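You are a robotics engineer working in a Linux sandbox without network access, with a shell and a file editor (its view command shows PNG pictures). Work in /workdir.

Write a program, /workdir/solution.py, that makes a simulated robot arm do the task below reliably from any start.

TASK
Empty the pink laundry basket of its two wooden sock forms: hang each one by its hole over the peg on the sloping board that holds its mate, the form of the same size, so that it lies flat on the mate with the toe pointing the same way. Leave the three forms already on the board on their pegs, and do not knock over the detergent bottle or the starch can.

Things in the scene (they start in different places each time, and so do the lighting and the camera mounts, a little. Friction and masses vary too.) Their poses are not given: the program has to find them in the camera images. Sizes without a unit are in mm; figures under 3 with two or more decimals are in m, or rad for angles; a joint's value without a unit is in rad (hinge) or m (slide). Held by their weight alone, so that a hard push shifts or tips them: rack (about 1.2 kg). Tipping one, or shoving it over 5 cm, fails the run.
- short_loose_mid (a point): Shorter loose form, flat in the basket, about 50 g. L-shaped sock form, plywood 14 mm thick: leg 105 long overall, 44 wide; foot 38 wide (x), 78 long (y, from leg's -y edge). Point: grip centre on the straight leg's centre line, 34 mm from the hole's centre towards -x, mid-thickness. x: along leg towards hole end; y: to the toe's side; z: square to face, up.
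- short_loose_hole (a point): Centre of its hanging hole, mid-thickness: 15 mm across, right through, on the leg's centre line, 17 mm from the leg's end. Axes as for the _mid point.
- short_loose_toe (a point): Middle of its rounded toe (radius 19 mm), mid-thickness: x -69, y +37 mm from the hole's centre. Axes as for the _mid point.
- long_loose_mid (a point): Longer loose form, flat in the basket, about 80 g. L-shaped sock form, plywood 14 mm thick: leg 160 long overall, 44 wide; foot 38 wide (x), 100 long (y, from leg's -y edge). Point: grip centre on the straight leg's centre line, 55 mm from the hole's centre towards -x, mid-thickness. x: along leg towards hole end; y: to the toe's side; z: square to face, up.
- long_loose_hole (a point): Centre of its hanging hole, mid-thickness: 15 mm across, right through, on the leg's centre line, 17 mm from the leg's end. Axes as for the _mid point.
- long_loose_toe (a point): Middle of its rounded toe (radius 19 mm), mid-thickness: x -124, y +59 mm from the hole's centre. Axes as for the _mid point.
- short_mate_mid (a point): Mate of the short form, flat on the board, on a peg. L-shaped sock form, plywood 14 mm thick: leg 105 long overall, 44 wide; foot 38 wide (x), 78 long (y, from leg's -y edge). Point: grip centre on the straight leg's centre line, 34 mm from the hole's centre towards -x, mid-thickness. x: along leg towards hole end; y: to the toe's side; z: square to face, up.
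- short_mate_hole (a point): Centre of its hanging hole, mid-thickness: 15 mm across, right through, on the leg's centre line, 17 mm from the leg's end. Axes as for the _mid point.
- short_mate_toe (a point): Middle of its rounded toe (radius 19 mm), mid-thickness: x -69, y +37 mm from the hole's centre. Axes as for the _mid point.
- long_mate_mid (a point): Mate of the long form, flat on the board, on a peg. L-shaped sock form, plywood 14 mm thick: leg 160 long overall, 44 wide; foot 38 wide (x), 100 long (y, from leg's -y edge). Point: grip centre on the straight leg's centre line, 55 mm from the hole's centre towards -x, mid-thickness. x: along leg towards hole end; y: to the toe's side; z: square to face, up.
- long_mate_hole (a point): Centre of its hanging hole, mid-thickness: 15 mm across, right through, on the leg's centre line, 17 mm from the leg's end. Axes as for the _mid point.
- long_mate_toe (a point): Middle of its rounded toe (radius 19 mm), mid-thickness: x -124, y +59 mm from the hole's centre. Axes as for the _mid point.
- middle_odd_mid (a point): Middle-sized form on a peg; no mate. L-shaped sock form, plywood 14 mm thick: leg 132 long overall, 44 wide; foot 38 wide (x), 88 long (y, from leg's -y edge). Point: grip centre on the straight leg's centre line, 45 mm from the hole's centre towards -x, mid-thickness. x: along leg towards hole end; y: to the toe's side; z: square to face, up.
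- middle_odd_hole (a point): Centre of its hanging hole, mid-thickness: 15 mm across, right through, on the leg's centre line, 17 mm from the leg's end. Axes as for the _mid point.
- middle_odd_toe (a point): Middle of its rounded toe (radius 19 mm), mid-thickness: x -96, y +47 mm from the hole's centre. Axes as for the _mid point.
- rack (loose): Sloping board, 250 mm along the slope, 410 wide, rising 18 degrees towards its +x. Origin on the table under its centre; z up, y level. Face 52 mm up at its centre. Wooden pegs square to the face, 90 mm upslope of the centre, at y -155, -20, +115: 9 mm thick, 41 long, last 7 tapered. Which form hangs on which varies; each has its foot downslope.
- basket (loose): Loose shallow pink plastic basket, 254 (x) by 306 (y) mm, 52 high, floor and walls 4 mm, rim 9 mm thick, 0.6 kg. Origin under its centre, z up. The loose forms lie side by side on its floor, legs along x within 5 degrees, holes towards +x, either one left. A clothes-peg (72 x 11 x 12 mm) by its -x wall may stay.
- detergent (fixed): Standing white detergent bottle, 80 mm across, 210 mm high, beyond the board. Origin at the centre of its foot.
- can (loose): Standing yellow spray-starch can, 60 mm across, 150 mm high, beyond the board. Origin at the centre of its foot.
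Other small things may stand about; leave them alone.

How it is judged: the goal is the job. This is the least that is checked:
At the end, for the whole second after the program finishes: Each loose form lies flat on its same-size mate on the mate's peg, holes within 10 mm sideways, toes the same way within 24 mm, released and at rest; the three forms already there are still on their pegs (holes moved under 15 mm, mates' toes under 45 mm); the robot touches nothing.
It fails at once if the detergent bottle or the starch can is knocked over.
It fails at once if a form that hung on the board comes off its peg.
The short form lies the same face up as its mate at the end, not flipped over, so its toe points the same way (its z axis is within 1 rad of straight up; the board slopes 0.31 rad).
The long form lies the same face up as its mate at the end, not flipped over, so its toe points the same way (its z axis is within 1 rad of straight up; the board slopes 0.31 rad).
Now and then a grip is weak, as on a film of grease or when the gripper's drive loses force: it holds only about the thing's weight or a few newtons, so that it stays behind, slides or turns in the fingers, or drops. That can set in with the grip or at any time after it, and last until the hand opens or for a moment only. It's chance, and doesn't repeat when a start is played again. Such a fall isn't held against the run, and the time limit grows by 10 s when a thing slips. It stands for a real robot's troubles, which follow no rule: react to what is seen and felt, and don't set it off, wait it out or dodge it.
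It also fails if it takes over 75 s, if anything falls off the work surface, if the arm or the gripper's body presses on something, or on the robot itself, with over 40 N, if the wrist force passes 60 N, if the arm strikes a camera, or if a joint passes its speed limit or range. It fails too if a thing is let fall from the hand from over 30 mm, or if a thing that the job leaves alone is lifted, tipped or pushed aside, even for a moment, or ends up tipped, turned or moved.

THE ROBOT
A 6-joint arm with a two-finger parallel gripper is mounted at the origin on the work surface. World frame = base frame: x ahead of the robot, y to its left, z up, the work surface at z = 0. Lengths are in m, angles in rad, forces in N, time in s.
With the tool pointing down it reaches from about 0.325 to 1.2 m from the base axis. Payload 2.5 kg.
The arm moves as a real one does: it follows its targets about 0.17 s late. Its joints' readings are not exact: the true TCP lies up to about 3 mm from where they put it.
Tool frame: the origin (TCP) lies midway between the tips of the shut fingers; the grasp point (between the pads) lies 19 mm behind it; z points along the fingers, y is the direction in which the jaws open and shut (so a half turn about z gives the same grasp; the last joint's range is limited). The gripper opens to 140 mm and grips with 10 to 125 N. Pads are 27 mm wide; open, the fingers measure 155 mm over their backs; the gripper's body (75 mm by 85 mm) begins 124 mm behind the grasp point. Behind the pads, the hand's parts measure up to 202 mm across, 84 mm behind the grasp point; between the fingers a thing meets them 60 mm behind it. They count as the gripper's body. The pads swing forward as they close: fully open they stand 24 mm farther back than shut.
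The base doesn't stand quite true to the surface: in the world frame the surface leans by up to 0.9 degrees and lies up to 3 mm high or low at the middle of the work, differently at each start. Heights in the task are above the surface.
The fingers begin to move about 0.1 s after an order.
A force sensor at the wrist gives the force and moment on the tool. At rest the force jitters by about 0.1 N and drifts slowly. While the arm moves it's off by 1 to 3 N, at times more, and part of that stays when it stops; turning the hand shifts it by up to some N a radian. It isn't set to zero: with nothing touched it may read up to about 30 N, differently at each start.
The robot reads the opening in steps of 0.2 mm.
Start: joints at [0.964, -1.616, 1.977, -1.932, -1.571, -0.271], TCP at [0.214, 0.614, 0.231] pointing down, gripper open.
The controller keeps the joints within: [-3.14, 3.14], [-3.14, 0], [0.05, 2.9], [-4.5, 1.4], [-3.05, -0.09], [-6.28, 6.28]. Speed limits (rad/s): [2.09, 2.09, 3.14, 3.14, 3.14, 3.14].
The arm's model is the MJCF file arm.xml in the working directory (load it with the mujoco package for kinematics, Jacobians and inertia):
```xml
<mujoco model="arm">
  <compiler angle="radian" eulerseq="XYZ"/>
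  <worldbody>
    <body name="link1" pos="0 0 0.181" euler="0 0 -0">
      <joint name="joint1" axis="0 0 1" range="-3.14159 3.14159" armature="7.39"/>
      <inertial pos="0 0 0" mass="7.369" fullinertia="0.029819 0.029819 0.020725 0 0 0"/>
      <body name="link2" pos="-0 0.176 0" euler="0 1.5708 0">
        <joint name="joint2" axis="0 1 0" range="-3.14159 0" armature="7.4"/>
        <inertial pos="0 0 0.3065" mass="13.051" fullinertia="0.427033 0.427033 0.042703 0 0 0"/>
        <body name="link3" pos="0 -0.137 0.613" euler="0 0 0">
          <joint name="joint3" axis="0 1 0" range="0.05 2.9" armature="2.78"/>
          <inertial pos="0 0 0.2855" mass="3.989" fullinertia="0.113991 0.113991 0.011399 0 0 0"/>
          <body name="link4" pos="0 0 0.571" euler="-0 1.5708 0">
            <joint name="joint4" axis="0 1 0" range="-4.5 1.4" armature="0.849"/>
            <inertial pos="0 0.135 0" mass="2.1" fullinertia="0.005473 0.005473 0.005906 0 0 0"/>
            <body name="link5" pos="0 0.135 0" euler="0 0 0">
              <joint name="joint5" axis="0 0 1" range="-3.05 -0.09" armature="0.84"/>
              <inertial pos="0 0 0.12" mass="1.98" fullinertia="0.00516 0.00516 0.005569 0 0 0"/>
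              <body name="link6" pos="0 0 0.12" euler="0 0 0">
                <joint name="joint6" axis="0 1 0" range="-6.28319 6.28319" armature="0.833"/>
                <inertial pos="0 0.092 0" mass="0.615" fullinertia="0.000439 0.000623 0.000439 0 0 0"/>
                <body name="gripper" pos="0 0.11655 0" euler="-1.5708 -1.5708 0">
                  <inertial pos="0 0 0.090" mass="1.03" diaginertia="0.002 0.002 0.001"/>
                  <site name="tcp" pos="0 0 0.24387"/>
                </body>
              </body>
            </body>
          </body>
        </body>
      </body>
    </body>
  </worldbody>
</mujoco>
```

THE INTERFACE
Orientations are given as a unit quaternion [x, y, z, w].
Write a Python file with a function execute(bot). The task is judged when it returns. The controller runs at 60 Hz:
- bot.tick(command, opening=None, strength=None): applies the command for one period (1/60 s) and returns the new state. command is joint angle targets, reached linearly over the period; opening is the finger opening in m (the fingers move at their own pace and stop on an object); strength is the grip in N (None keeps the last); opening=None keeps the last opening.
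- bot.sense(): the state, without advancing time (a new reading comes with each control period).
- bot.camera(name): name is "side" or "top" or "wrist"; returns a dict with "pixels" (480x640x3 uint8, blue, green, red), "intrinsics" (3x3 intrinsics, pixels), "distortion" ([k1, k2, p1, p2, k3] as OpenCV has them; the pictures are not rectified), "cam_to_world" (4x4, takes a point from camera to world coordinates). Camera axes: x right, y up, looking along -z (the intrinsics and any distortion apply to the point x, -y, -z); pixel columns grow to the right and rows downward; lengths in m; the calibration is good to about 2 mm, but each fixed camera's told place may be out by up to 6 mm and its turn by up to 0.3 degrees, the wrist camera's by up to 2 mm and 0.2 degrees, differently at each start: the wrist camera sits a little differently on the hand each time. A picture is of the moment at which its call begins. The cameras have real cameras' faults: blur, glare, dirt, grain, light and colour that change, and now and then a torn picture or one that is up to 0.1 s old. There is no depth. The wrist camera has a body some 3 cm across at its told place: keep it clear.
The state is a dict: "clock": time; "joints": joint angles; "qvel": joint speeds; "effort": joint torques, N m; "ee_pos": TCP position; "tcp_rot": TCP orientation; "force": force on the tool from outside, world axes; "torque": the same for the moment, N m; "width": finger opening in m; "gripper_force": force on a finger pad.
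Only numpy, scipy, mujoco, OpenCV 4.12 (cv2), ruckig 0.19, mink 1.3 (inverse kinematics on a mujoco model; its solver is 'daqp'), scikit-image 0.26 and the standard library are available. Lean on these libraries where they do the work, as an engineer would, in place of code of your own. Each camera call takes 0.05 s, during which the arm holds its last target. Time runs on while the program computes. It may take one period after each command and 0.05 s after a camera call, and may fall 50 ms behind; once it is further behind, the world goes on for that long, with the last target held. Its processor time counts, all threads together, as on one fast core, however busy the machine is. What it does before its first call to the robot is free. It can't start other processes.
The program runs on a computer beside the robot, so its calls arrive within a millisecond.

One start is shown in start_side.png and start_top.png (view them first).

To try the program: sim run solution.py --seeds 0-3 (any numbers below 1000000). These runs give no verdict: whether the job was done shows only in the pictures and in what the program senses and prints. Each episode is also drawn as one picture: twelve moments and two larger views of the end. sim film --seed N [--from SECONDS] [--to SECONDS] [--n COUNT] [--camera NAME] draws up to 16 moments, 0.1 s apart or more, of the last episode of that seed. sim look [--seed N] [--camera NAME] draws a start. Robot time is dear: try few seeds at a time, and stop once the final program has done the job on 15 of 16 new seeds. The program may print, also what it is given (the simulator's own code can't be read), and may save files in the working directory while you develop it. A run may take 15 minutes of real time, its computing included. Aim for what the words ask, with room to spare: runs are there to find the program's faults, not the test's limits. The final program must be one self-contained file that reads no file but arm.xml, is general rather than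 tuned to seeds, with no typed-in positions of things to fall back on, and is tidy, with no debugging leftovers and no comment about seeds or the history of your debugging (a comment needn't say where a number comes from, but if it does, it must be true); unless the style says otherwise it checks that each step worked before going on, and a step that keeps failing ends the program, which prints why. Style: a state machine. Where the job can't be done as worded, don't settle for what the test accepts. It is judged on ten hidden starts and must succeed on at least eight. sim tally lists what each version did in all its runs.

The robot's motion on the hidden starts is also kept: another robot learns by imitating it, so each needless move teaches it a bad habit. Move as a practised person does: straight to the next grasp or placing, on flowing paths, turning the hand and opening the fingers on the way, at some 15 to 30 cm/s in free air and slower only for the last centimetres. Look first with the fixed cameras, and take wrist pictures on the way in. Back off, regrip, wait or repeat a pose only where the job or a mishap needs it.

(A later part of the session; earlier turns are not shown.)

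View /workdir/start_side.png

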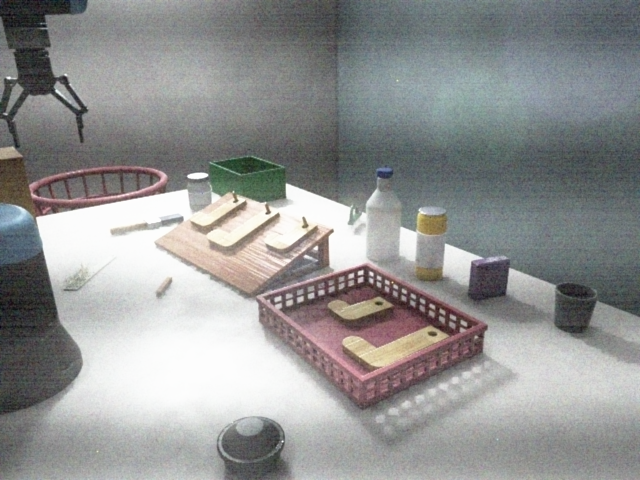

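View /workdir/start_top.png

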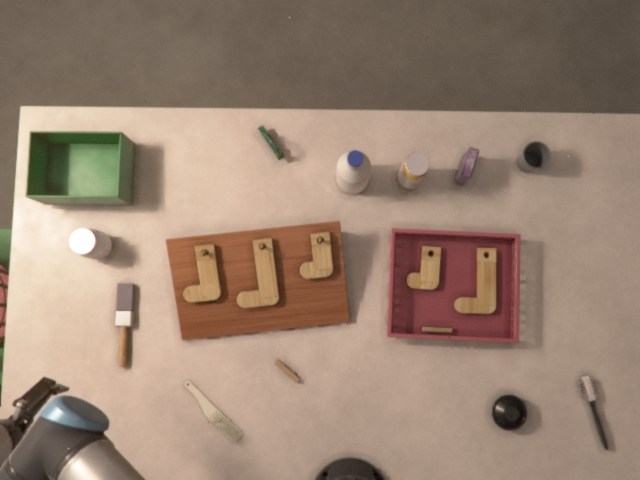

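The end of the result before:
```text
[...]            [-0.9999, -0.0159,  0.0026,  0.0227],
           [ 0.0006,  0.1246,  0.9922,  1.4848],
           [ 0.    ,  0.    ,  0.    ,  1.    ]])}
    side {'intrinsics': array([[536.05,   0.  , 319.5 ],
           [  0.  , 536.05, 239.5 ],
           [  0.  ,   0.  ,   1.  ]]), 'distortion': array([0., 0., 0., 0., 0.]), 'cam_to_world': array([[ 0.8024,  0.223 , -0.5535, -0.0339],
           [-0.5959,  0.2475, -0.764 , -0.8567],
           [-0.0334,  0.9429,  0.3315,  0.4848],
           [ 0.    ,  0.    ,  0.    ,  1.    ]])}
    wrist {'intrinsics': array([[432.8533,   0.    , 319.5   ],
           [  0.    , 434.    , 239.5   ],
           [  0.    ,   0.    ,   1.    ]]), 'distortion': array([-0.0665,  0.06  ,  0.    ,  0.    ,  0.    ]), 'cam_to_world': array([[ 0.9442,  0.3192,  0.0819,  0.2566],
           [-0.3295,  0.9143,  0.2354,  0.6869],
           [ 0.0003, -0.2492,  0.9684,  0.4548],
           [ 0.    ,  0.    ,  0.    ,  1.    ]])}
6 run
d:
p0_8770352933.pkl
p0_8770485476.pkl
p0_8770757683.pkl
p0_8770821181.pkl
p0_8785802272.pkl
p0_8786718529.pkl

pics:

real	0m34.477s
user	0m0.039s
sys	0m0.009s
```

```bash
cd /workdir; i=0; for n in 8770821181 8770757683 8770352933 8770485476 8785802272 8786718529; do mv d/p0_$n.pkl d/s$i.pkl; i=$((i+1)); done
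python -c "
import pickle,cv2,numpy as np
D=[pickle.load(open(f'd/s{i}.pkl','rb')) for i in range(6)]
for n in ['top','side','wrist']:
    im=[d[n][0]['pixels'] for d in D]
    cv2.imwrite(f'd/{n}.png',np.vstack([np.hstack(im[:3]),np.hstack(im[3:])]))
"; ls d pics
```

View /workdir/d/top.png

View /workdir/d/side.png

View /workdir/d/wrist.png

```text
d:
s0.pkl
s1.pkl
s2.pkl
s3.pkl
s4.pkl
s5.pkl
side.png
top.png
wrist.png

pics:
```

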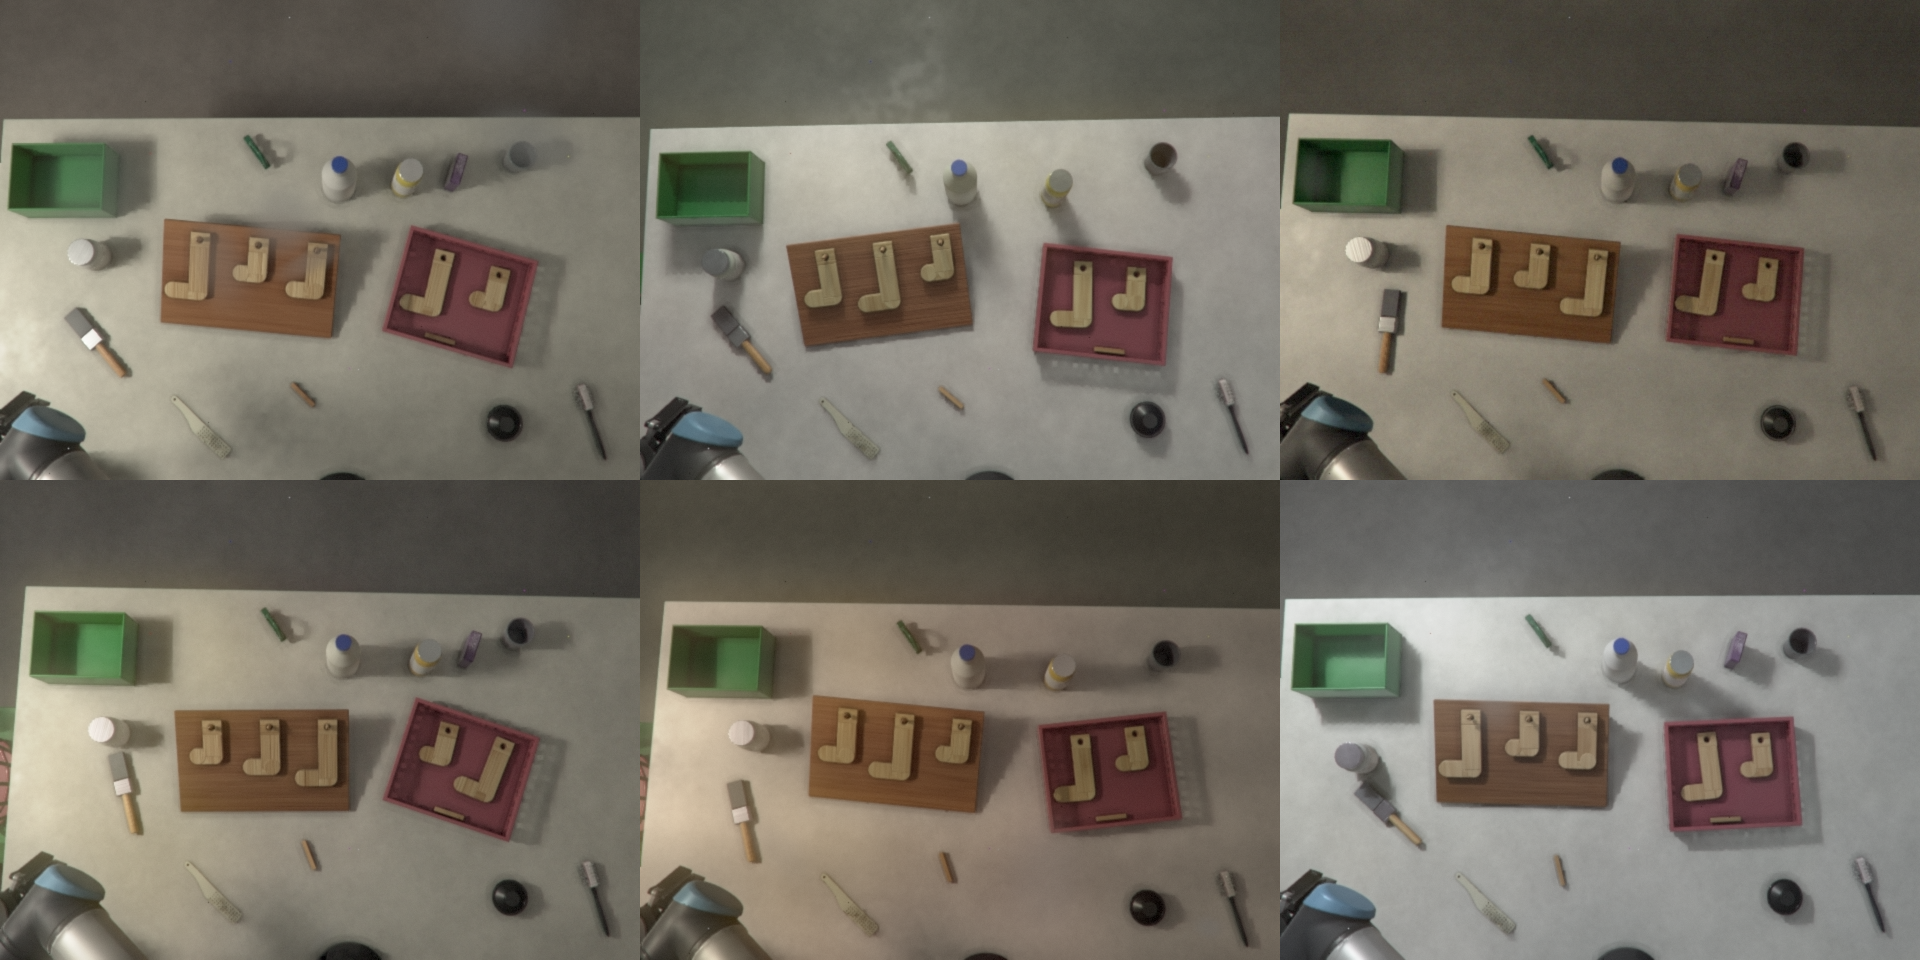

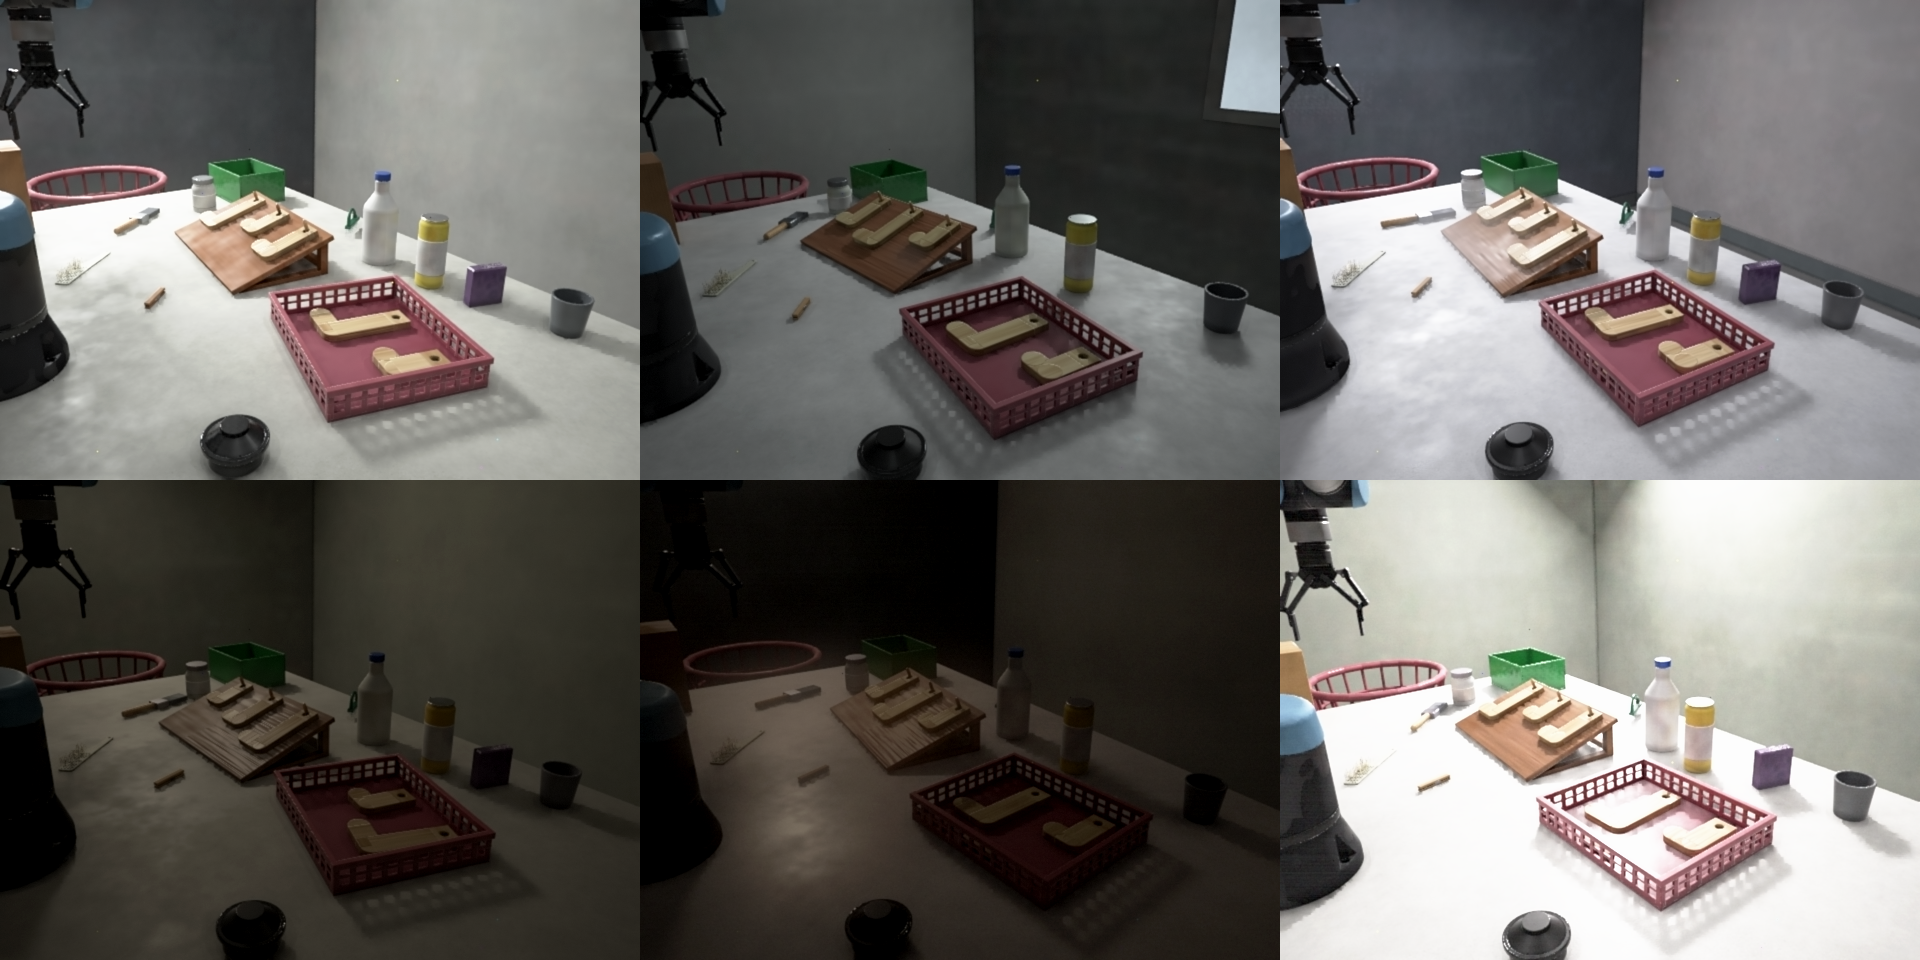

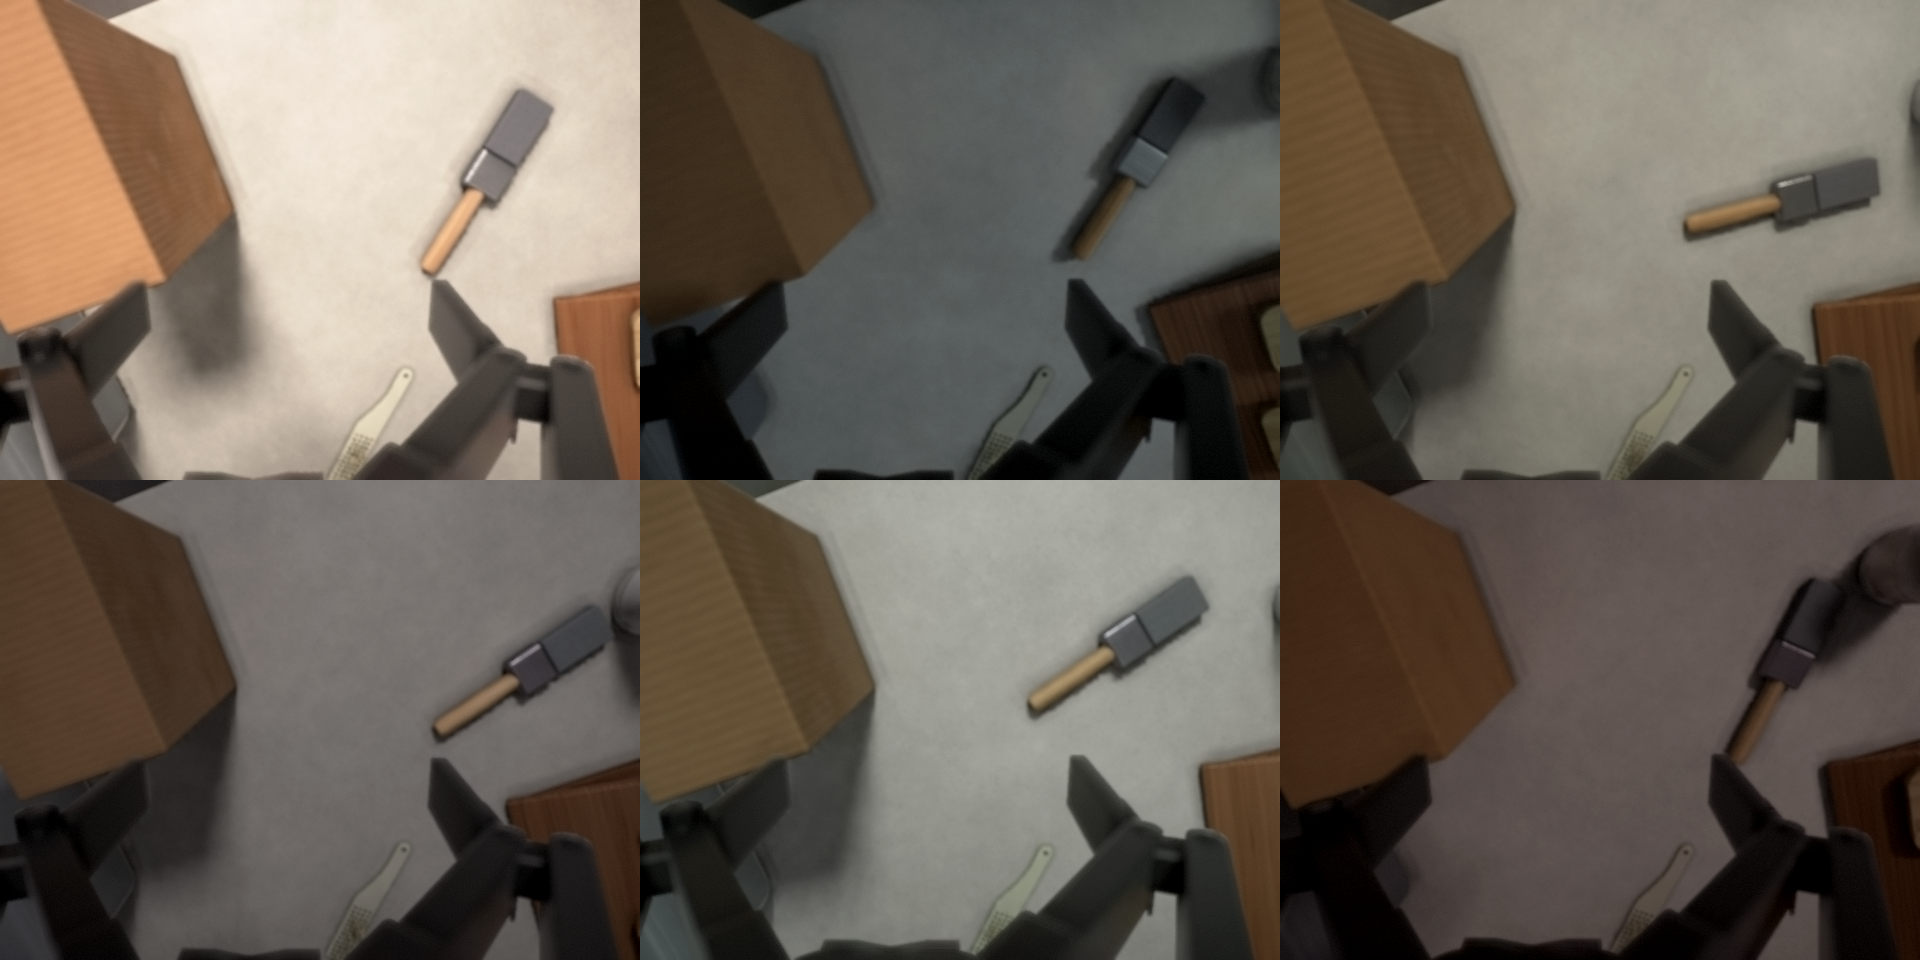

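```bash
cd /workdir; python -c "
import pickle,cv2,numpy as np
D=[pickle.load(open(f'd/s{i}.pkl','rb')) for i in range(6)]
rows=[]
for i in (0,2,4,5):
    im=D[i]['top'][0]['pixels']; f=cv2.GaussianBlur(im.astype(np.float32),(0,0),.8)+4
    L=np.log(f); g=f.mean(2); m=g>np.percentile(g,60); L-=np.median(L[m],0)
    a=L[...,2]-L[...,1]; b=L[...,1]-L[...,0]
    c=lambda x:cv2.resize(x[205:375,150:550],None,fx=1.6,fy=1.6,interpolation=cv2.INTER_CUBIC)
    cm=lambda x:cv2.applyColorMap(np.clip((x+.2)*255,0,255).astype(np.uint8),cv2.COLORMAP_TURBO)
    rows.append(np.hstack([c(im),c(cm(a)),c(cm(b))]))
    P={0:[(200,270),(316,270),(438,285),(230,300),(285,245),(470,330)],2:[(200,270),(316,285),(430,285),(230,310),(285,245),(470,320)],4:[(205,260),(262,265),(440,285),(230,310),(285,245),(490,310)],5:[(190,265),(306,260),(428,285),(230,310),(280,245),(470,320)]}[i]
    print([(round(float(a[y,x]),2),round(float(b[y,x]),2),round(float(L[y,x,1]),2)) for x,y in P])
cv2.imwrite('d/v.png',np.vstack(rows))
"
```

View /workdir/d/v.png

```text
[(0.13, 0.16, -0.08), (0.12, 0.17, -0.13), (0.12, 0.19, -0.17), (0.27, 0.18, -0.47), (0.19, 0.09, -0.43), (0.44, -0.13, -0.79)]
[(0.11, 0.23, -0.05), (0.08, 0.21, -0.05), (0.15, 0.3, -0.33), (0.32, 0.39, -0.67), (0.32, 0.33, -0.62), (0.47, -0.05, -0.93)]
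[(0.08, 0.25, -0.1), (0.06, 0.24, -0.12), (0.07, 0.26, -0.36), (0.28, 0.35, -0.56), (0.29, 0.28, -0.7), (0.48, -0.14, -1.02)]
[(0.11, 0.16, -0.12), (0.16, 0.2, -0.35), (0.13, 0.19, -0.22), (0.28, 0.21, -0.82), (0.23, 0.15, -0.63), (0.45, -0.13, -0.88)]
```

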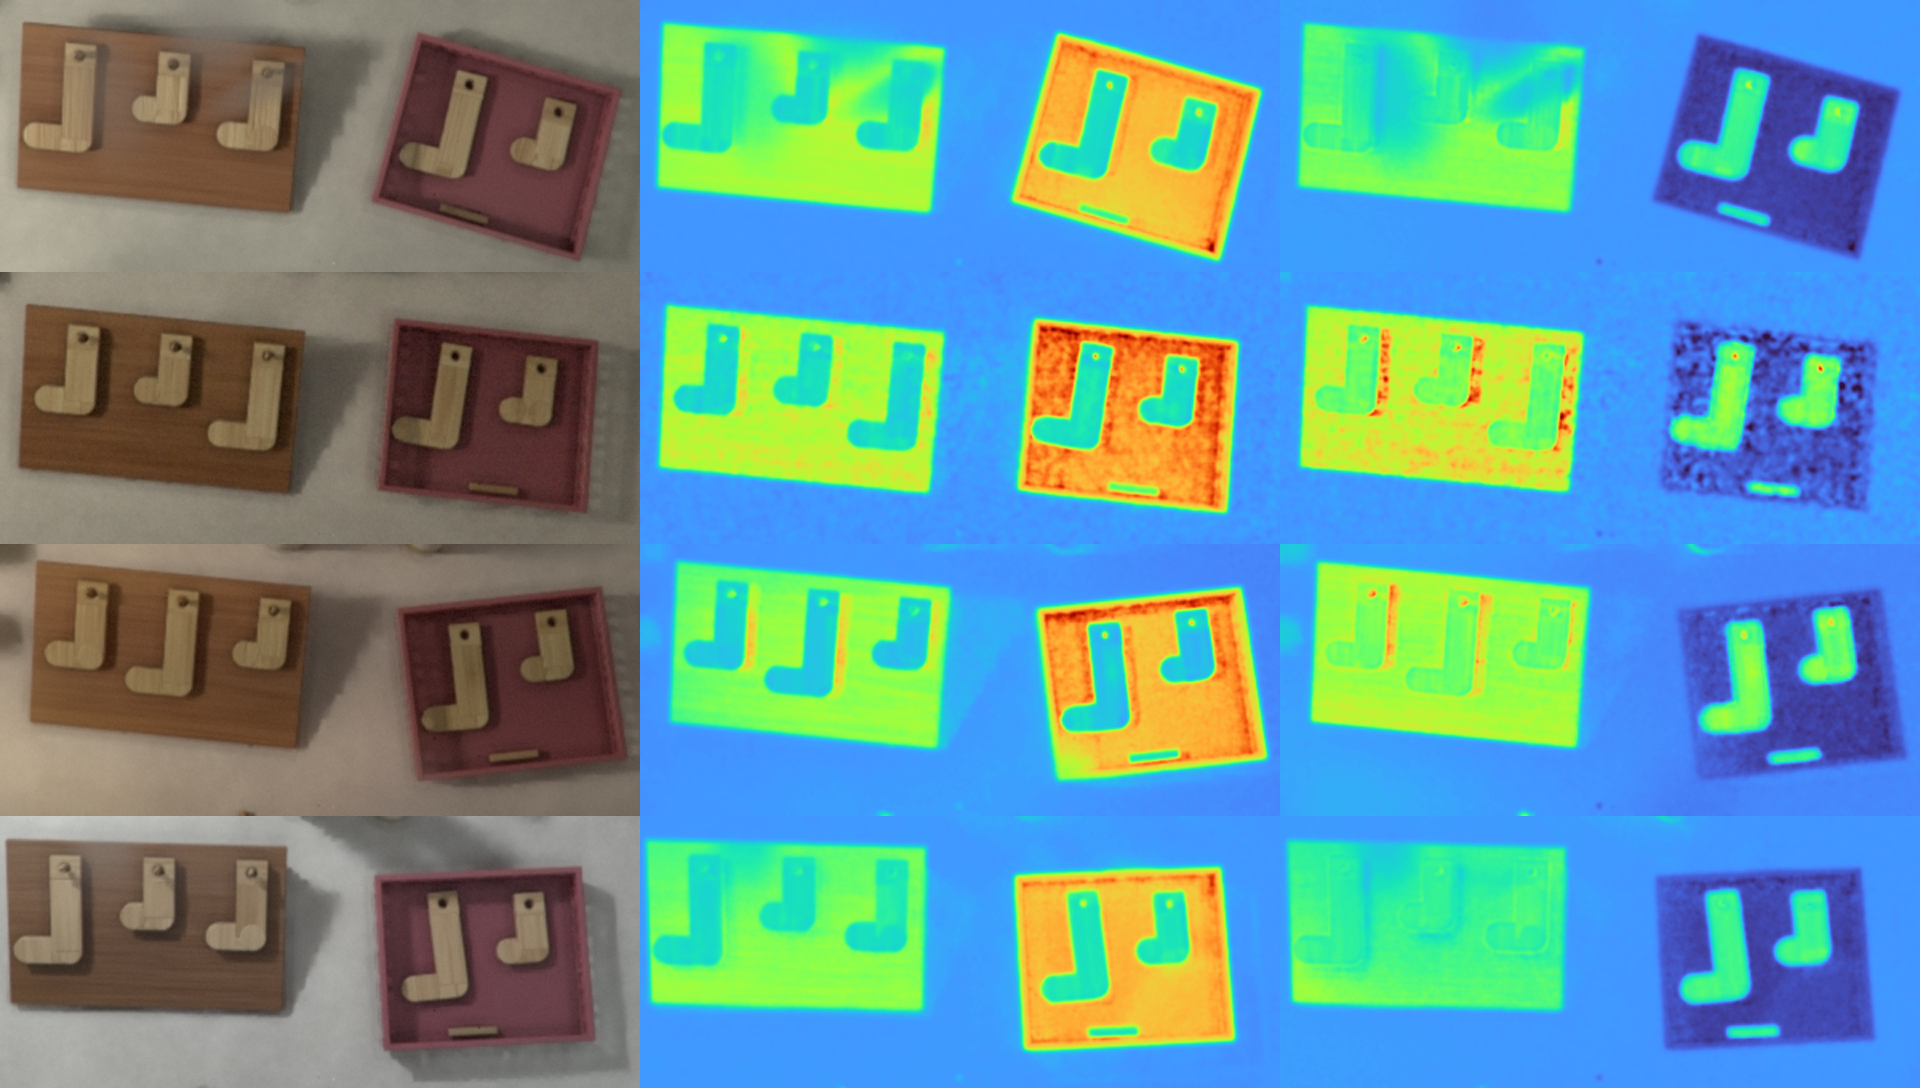

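```bash
cd /workdir; cat > lib0.py <<'E'
import itertools
import cv2, mujoco, numpy as np, ruckig
from scipy.spatial.transform import Rotation
cv2.setNumThreads(1)
DT=1/60
THICK=.014; SLOPE=np.radians(18); PEG_Y=(-.155,-.020,.115)
SIZES={'short':(.105,.078),'middle':(.132,.088),'long':(.160,.100)}
def pose(xyz=(0,0,0),yaw=0.,pitch=0.,roll=0.):
    T=np.eye(4); T[:3,:3]=Rotation.from_euler('ZYX',[yaw,pitch,roll]).as_matrix(); T[:3,3]=xyz; return T
def coords(T): return np.r_[T[:3,3],Rotation.from_matrix(T[:3,:3]).as_euler('ZYX')]
def apply(T,p): return np.asarray(p)@T[:3,:3].T+T[:3,3]
inv=np.linalg.inv
class View:
    def __init__(s,shot):
        s.K=shot['intrinsics']; s.dist=shot['distortion']; s.T=shot['cam_to_world']@np.diag([1,-1,-1,1.]); s.Ti=inv(s.T)
        s.pixels=shot['pixels']; s.log=cv2.log(cv2.GaussianBlur(s.pixels.astype(np.float32),(0,0),.8)+4)
    def project(s,p):
        c=apply(s.Ti,p); xy=c[...,:2]/np.maximum(c[...,2:],1e-3); r=(xy**2).sum(-1,keepdims=True)
        return xy*(1+s.dist[0]*r+s.dist[1]*r*r)*s.K[[0,1],[0,1]]+s.K[:2,2]
    def on_plane(s,uv,plane):
        xy=cv2.undistortPoints(np.asarray(uv,float).reshape(-1,1,2),s.K,s.dist).reshape(-1,2)
        T=inv(plane)@s.T; d=np.c_[xy,np.ones(len(xy))]@T[:3,:3].T
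        return (T[:3,3]-d*(T[2,3]/d[:,2:]))[:,:2]
    def sample(s,uv):
        return cv2.remap(s.log,uv.astype(np.float32),None,cv2.INTER_LINEAR,borderMode=cv2.BORDER_REPLICATE)
def outline(name,step=.004,heel=.022):
    L,F=SIZES[name]; b=.017-L; ty=F-.022-.019; P=[];N=[]
    def line(a,c):
        a,c=np.array(a),np.array(c); l=np.linalg.norm(c-a); n=max(1,int(l/step)); t=(c-a)/l
        for k in range(n): P.append(a+(c-a)*(k+.5)/n); N.append([t[1],-t[0]])
    def arc(c,r,a0,a1):
        n=int(r*(a1-a0)/step)
        for k in range(n):
            a=a0+(a1-a0)*(k+.5)/n; d=np.array([np.cos(a),np.sin(a)]); P.append(c+r*d); N.append(d)
    line((b+heel,-.022),(.017,-.022)); line((.017,-.022),(.017,.022)); line((.017,.022),(b+.038,.022))
    line((b+.038,.022),(b+.038,ty)); arc((b+.019,ty),.019,0,np.pi); line((b,ty),(b,heel-.022)); arc((b+heel,heel-.022),heel,np.pi,1.5*np.pi)
    return np.c_[P,np.zeros(len(P))],np.c_[N,np.zeros(len(P))]
def find_furniture(v):
    L=cv2.GaussianBlur(v.log,(0,0),1); g=L[::4,::4]; L=L-np.median(g[g[...,1]>np.percentile(g[...,1],60)],0)
    a=L[...,2]-L[...,1]; b=L[...,1]-L[...,0]
    m=cv2.morphologyEx((a>.13).astype(np.uint8),cv2.MORPH_OPEN,np.ones((3,3)))
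    C=sorted(cv2.findContours(m,cv2.RETR_EXTERNAL,cv2.CHAIN_APPROX_NONE)[0],key=cv2.contourArea)[-2:]
    C.sort(key=lambda c:cv2.mean(b,cv2.drawContours(np.zeros_like(m),[c],0,1,-1))[0])
    out=[]
    for c,z,p in zip(C,(.05,.052),(0,-SLOPE)):
        h=cv2.convexHull(c); xy,_,ang=cv2.minAreaRect(v.on_plane(h,pose((0,0,z))).astype(np.float32))
        T=pose((*xy,z),np.radians((ang+45)%90-45),p)
        xy,sz,ang=cv2.minAreaRect(v.on_plane(h,T).astype(np.float32)); 
        out.append(pose((*apply(T,(*xy,0))[:2],z),coords(T)[3]+np.radians((ang+45)%90-45),p))
    return out
def search(v,name,plane,half,yaws,cell=.002):
    P,N=outline(name,.006); n=(np.array(half)/cell).astype(int); m=int(.17/cell)
    X,Y=np.meshgrid(*[np.arange(-k-m,k+m+1)*cell for k in n],indexing='ij')
    g=v.sample(v.project(apply(plane,np.stack([X,Y,0*X],-1))))[...,1]
    gx,gy=np.gradient(cv2.GaussianBlur(g,(0,0),1)); mag=np.hypot(gx,gy)+.03; gx/=mag; gy/=mag
    best=(-1,None)
    for yaw in yaws:
        R=pose(yaw=yaw); S=np.zeros(2*n+1,np.float32)
        for (i,j,_),(nx,ny,_) in zip(np.rint(apply(R,P)/cell).astype(int)+m,apply(R,N).tolist()):
            w=np.s_[i:i+S.shape[0],j:j+S.shape[1]]; S-=nx*gx[w]+ny*gy[w]
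        k=np.unravel_index(S.argmax(),S.shape)
        if S[k]/len(P)>best[0]: best=(S[k]/len(P),plane@pose((*(k-n)*cell,0),yaw))
    return best
def survey(v):
    basket,rack=find_furniture(v)
    floor=basket@pose((0,0,.018-.05))
    loose={k:search(v,k,floor@pose((.05,0,0)),(.07,.14),np.radians(np.arange(-9,10,3))) for k in('short','long')}
    S={(k,i):search(v,k,rack@pose((.087,y,THICK)),(.014,.014),np.radians(np.arange(-15,16,3))) for k in SIZES for i,y in enumerate(PEG_Y)}
    o=max(itertools.permutations(SIZES),key=lambda o:sum(S[k,i][0] for i,k in enumerate(o)))
    return basket,rack,loose,{k:S[k,i] for i,k in enumerate(o)},S
FLIP=np.diag([1,-1,-1,1.])
class Arm:
    def __init__(s,bot):
        s.m=mujoco.MjModel.from_xml_path('arm.xml'); s.d=mujoco.MjData(s.m); s.bot=bot; s.state=bot.sense(); s.q=s.state['joints'].copy()
        s.goal=coords(s.fk(s.q)); s.strokes=[]; s.t=0; s.opening=None; s.strength=None; s.log=[]
    def fk(s,q):
        s.d.qpos[:]=q; mujoco.mj_kinematics(s.m,s.d); mujoco.mj_comPos(s.m,s.d)
        T=np.eye(4); T[:3,:3]=s.d.site_xmat[0].reshape(3,3); T[:3,3]=s.d.site_xpos[0]; return T@FLIP
    def tick(s):
        s.t+=DT; s.strokes=[k for k in s.strokes if s.t-k[0]<k[1].duration]
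        c=s.goal-sum(d*(1-tr.at_time(s.t-t0)[0][0]) for t0,tr,d in s.strokes); T=pose(c[:3],*c[3:]); J=np.zeros((6,6))
        for _ in range(2):
            F=s.fk(s.q); mujoco.mj_jacSite(s.m,s.d,J[:3],J[3:],0)
            s.q=s.q+np.linalg.solve(J,np.r_[T[:3,3]-F[:3,3],Rotation.from_matrix(T[:3,:3]@F[:3,:3].T).as_rotvec()])
        s.state=s.bot.tick(s.q,s.opening,s.strength); s.log.append((c,s.state))
    def move(s,T,speed=.28,lead=0):
        d=coords(T)-s.goal; l=max(np.linalg.norm(d[:3]),.25*np.linalg.norm(d[3:]),1e-5)
        i=ruckig.InputParameter(1); i.current_position=[0]; i.target_position=[1]; i.max_velocity=[speed/l]; i.max_acceleration=[.8/l]; i.max_jerk=[5/l]
        tr=ruckig.Trajectory(1); ruckig.Ruckig(1).calculate(i,tr); s.strokes.append((s.t,tr,d)); s.goal=s.goal+d
        s.wait(tr.duration-lead)
    def wait(s,t):
        for _ in range(int(np.ceil(t/DT))): s.tick()
E
cat > t0.py <<'E'
from lib0 import *
import pickle,time
np.set_printoptions(precision=3,suppress=True)
ims=[]
for i in range(6):
    v=View(pickle.load(open(f'd/s{i}.pkl','rb'))['top'][0]); t=time.process_time()
    b,r,l,m,S=survey(v); print(time.process_time()-t,coords(b),coords(r))
    print(np.array([[S[k,i][0] for i in range(3)] for k in SIZES]).ravel())
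    im=cv2.resize(v.pixels,None,fx=2,fy=2)
    for d,F in((l,b),(m,r)):
      for k,(s,T) in d.items():
        print('  ',k,round(s,2),coords(inv(F)@T))
        for u in v.project(apply(T,outline(k)[0])): cv2.circle(im,tuple((u*2+1).astype(int)),1,(0,255,0))
    ims.append(im[400:760,280:1120])
cv2.imwrite('d/v.png',np.vstack([np.hstack(ims[i:i+2]) for i in(0,2,4)]))
E
python t0.py
```

View /workdir/d/v.png

```text
0.20626635500000012 [ 0.507 -0.277  0.05  -0.287  0.     0.   ] [ 0.549  0.218  0.052 -0.1   -0.314 -0.   ]
[0.449 0.795 0.478 0.785 0.405 0.43  0.379 0.375 0.767]
   short 0.82 [ 0.076 -0.082 -0.032 -0.     0.     0.   ]
   long 0.85 [ 0.08   0.058 -0.032  0.052  0.     0.   ]
   middle 0.78 [ 0.085 -0.155  0.014 -0.     0.     0.   ]
   short 0.8 [ 0.085 -0.02   0.014 -0.     0.     0.   ]
   long 0.77 [ 0.087  0.117  0.014 -0.     0.     0.   ]
0.1803321 [ 0.479 -0.269  0.05  -0.131  0.     0.   ] [ 0.531  0.258  0.052  0.109 -0.314  0.   ]
[0.816 0.533 0.513 0.362 0.543 0.802 0.312 0.809 0.372]
   short 0.85 [ 0.082 -0.08  -0.032  0.052  0.     0.   ]
   long 0.85 [ 0.082  0.05  -0.032  0.052  0.     0.   ]
   short 0.82 [ 0.091 -0.155  0.014  0.     0.     0.   ]
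   long 0.81 [ 0.091 -0.02   0.014  0.     0.     0.   ]
   middle 0.8 [0.091 0.115 0.014 0.    0.    0.   ]
0.18565025400000001 [ 0.518 -0.272  0.05  -0.095  0.     0.   ] [ 0.531  0.219  0.052 -0.081 -0.314  0.   ]
[0.577 0.83  0.531 0.526 0.441 0.837 0.847 0.417 0.436]
   short 0.85 [ 0.082 -0.08  -0.032  0.     0.     0.   ]
   long 0.87 [ 0.088  0.052 -0.032 -0.052  0.     0.   ]
   long 0.85 [ 0.087 -0.155  0.014  0.     0.     0.   ]
   short 0.83 [ 0.087 -0.02   0.014  0.     0.     0.   ]
   middle 0.84 [0.087 0.117 0.014 0.    0.    0.   ]
0.1795694080000001 [ 0.51  -0.262  0.05  -0.298  0.     0.   ] [ 0.515  0.21   0.052  0.034 -0.314  0.   ]
[0.561 0.511 0.809 0.504 0.819 0.362 0.819 0.442 0.392]
   short 0.85 [ 0.082  0.052 -0.032  0.052  0.     0.   ]
   long 0.83 [ 0.086 -0.084 -0.032 -0.052  0.     0.   ]
   long 0.82 [ 0.087 -0.153  0.014 -0.     0.     0.   ]
   middle 0.82 [ 0.087 -0.02   0.014 -0.     0.     0.   ]
   short 0.81 [ 0.087  0.115  0.014 -0.     0.     0.   ]
0.18144428800000023 [ 0.519 -0.284  0.05   0.118  0.     0.   ] [ 0.553  0.225  0.052 -0.081 -0.314  0.   ]
[0.825 0.555 0.49  0.441 0.522 0.797 0.393 0.818 0.44 ]
   short 0.84 [ 0.088 -0.082 -0.032 -0.     0.     0.   ]
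   long 0.85 [ 0.084  0.054 -0.032 -0.     0.     0.   ]
   short 0.82 [ 0.087 -0.153  0.014  0.     0.    -0.   ]
   long 0.82 [ 0.089 -0.018  0.014  0.     0.    -0.   ]
   middle 0.8 [ 0.089  0.117  0.014  0.     0.    -0.   ]
0.1610086380000002 [ 0.498 -0.255  0.05   0.033  0.     0.   ] [ 0.549  0.241  0.052 -0.04  -0.314  0.   ]
[0.476 0.801 0.498 0.814 0.366 0.521 0.38  0.375 0.809]
   short 0.84 [ 0.078 -0.082 -0.032 -0.     0.     0.   ]
   long 0.85 [ 0.086  0.05  -0.032  0.052  0.     0.   ]
   middle 0.81 [ 0.089 -0.155  0.014  0.     0.    -0.   ]
   short 0.8 [ 0.089 -0.02   0.014  0.     0.    -0.   ]
   long 0.81 [ 0.091  0.115  0.014  0.     0.    -0.   ]
```

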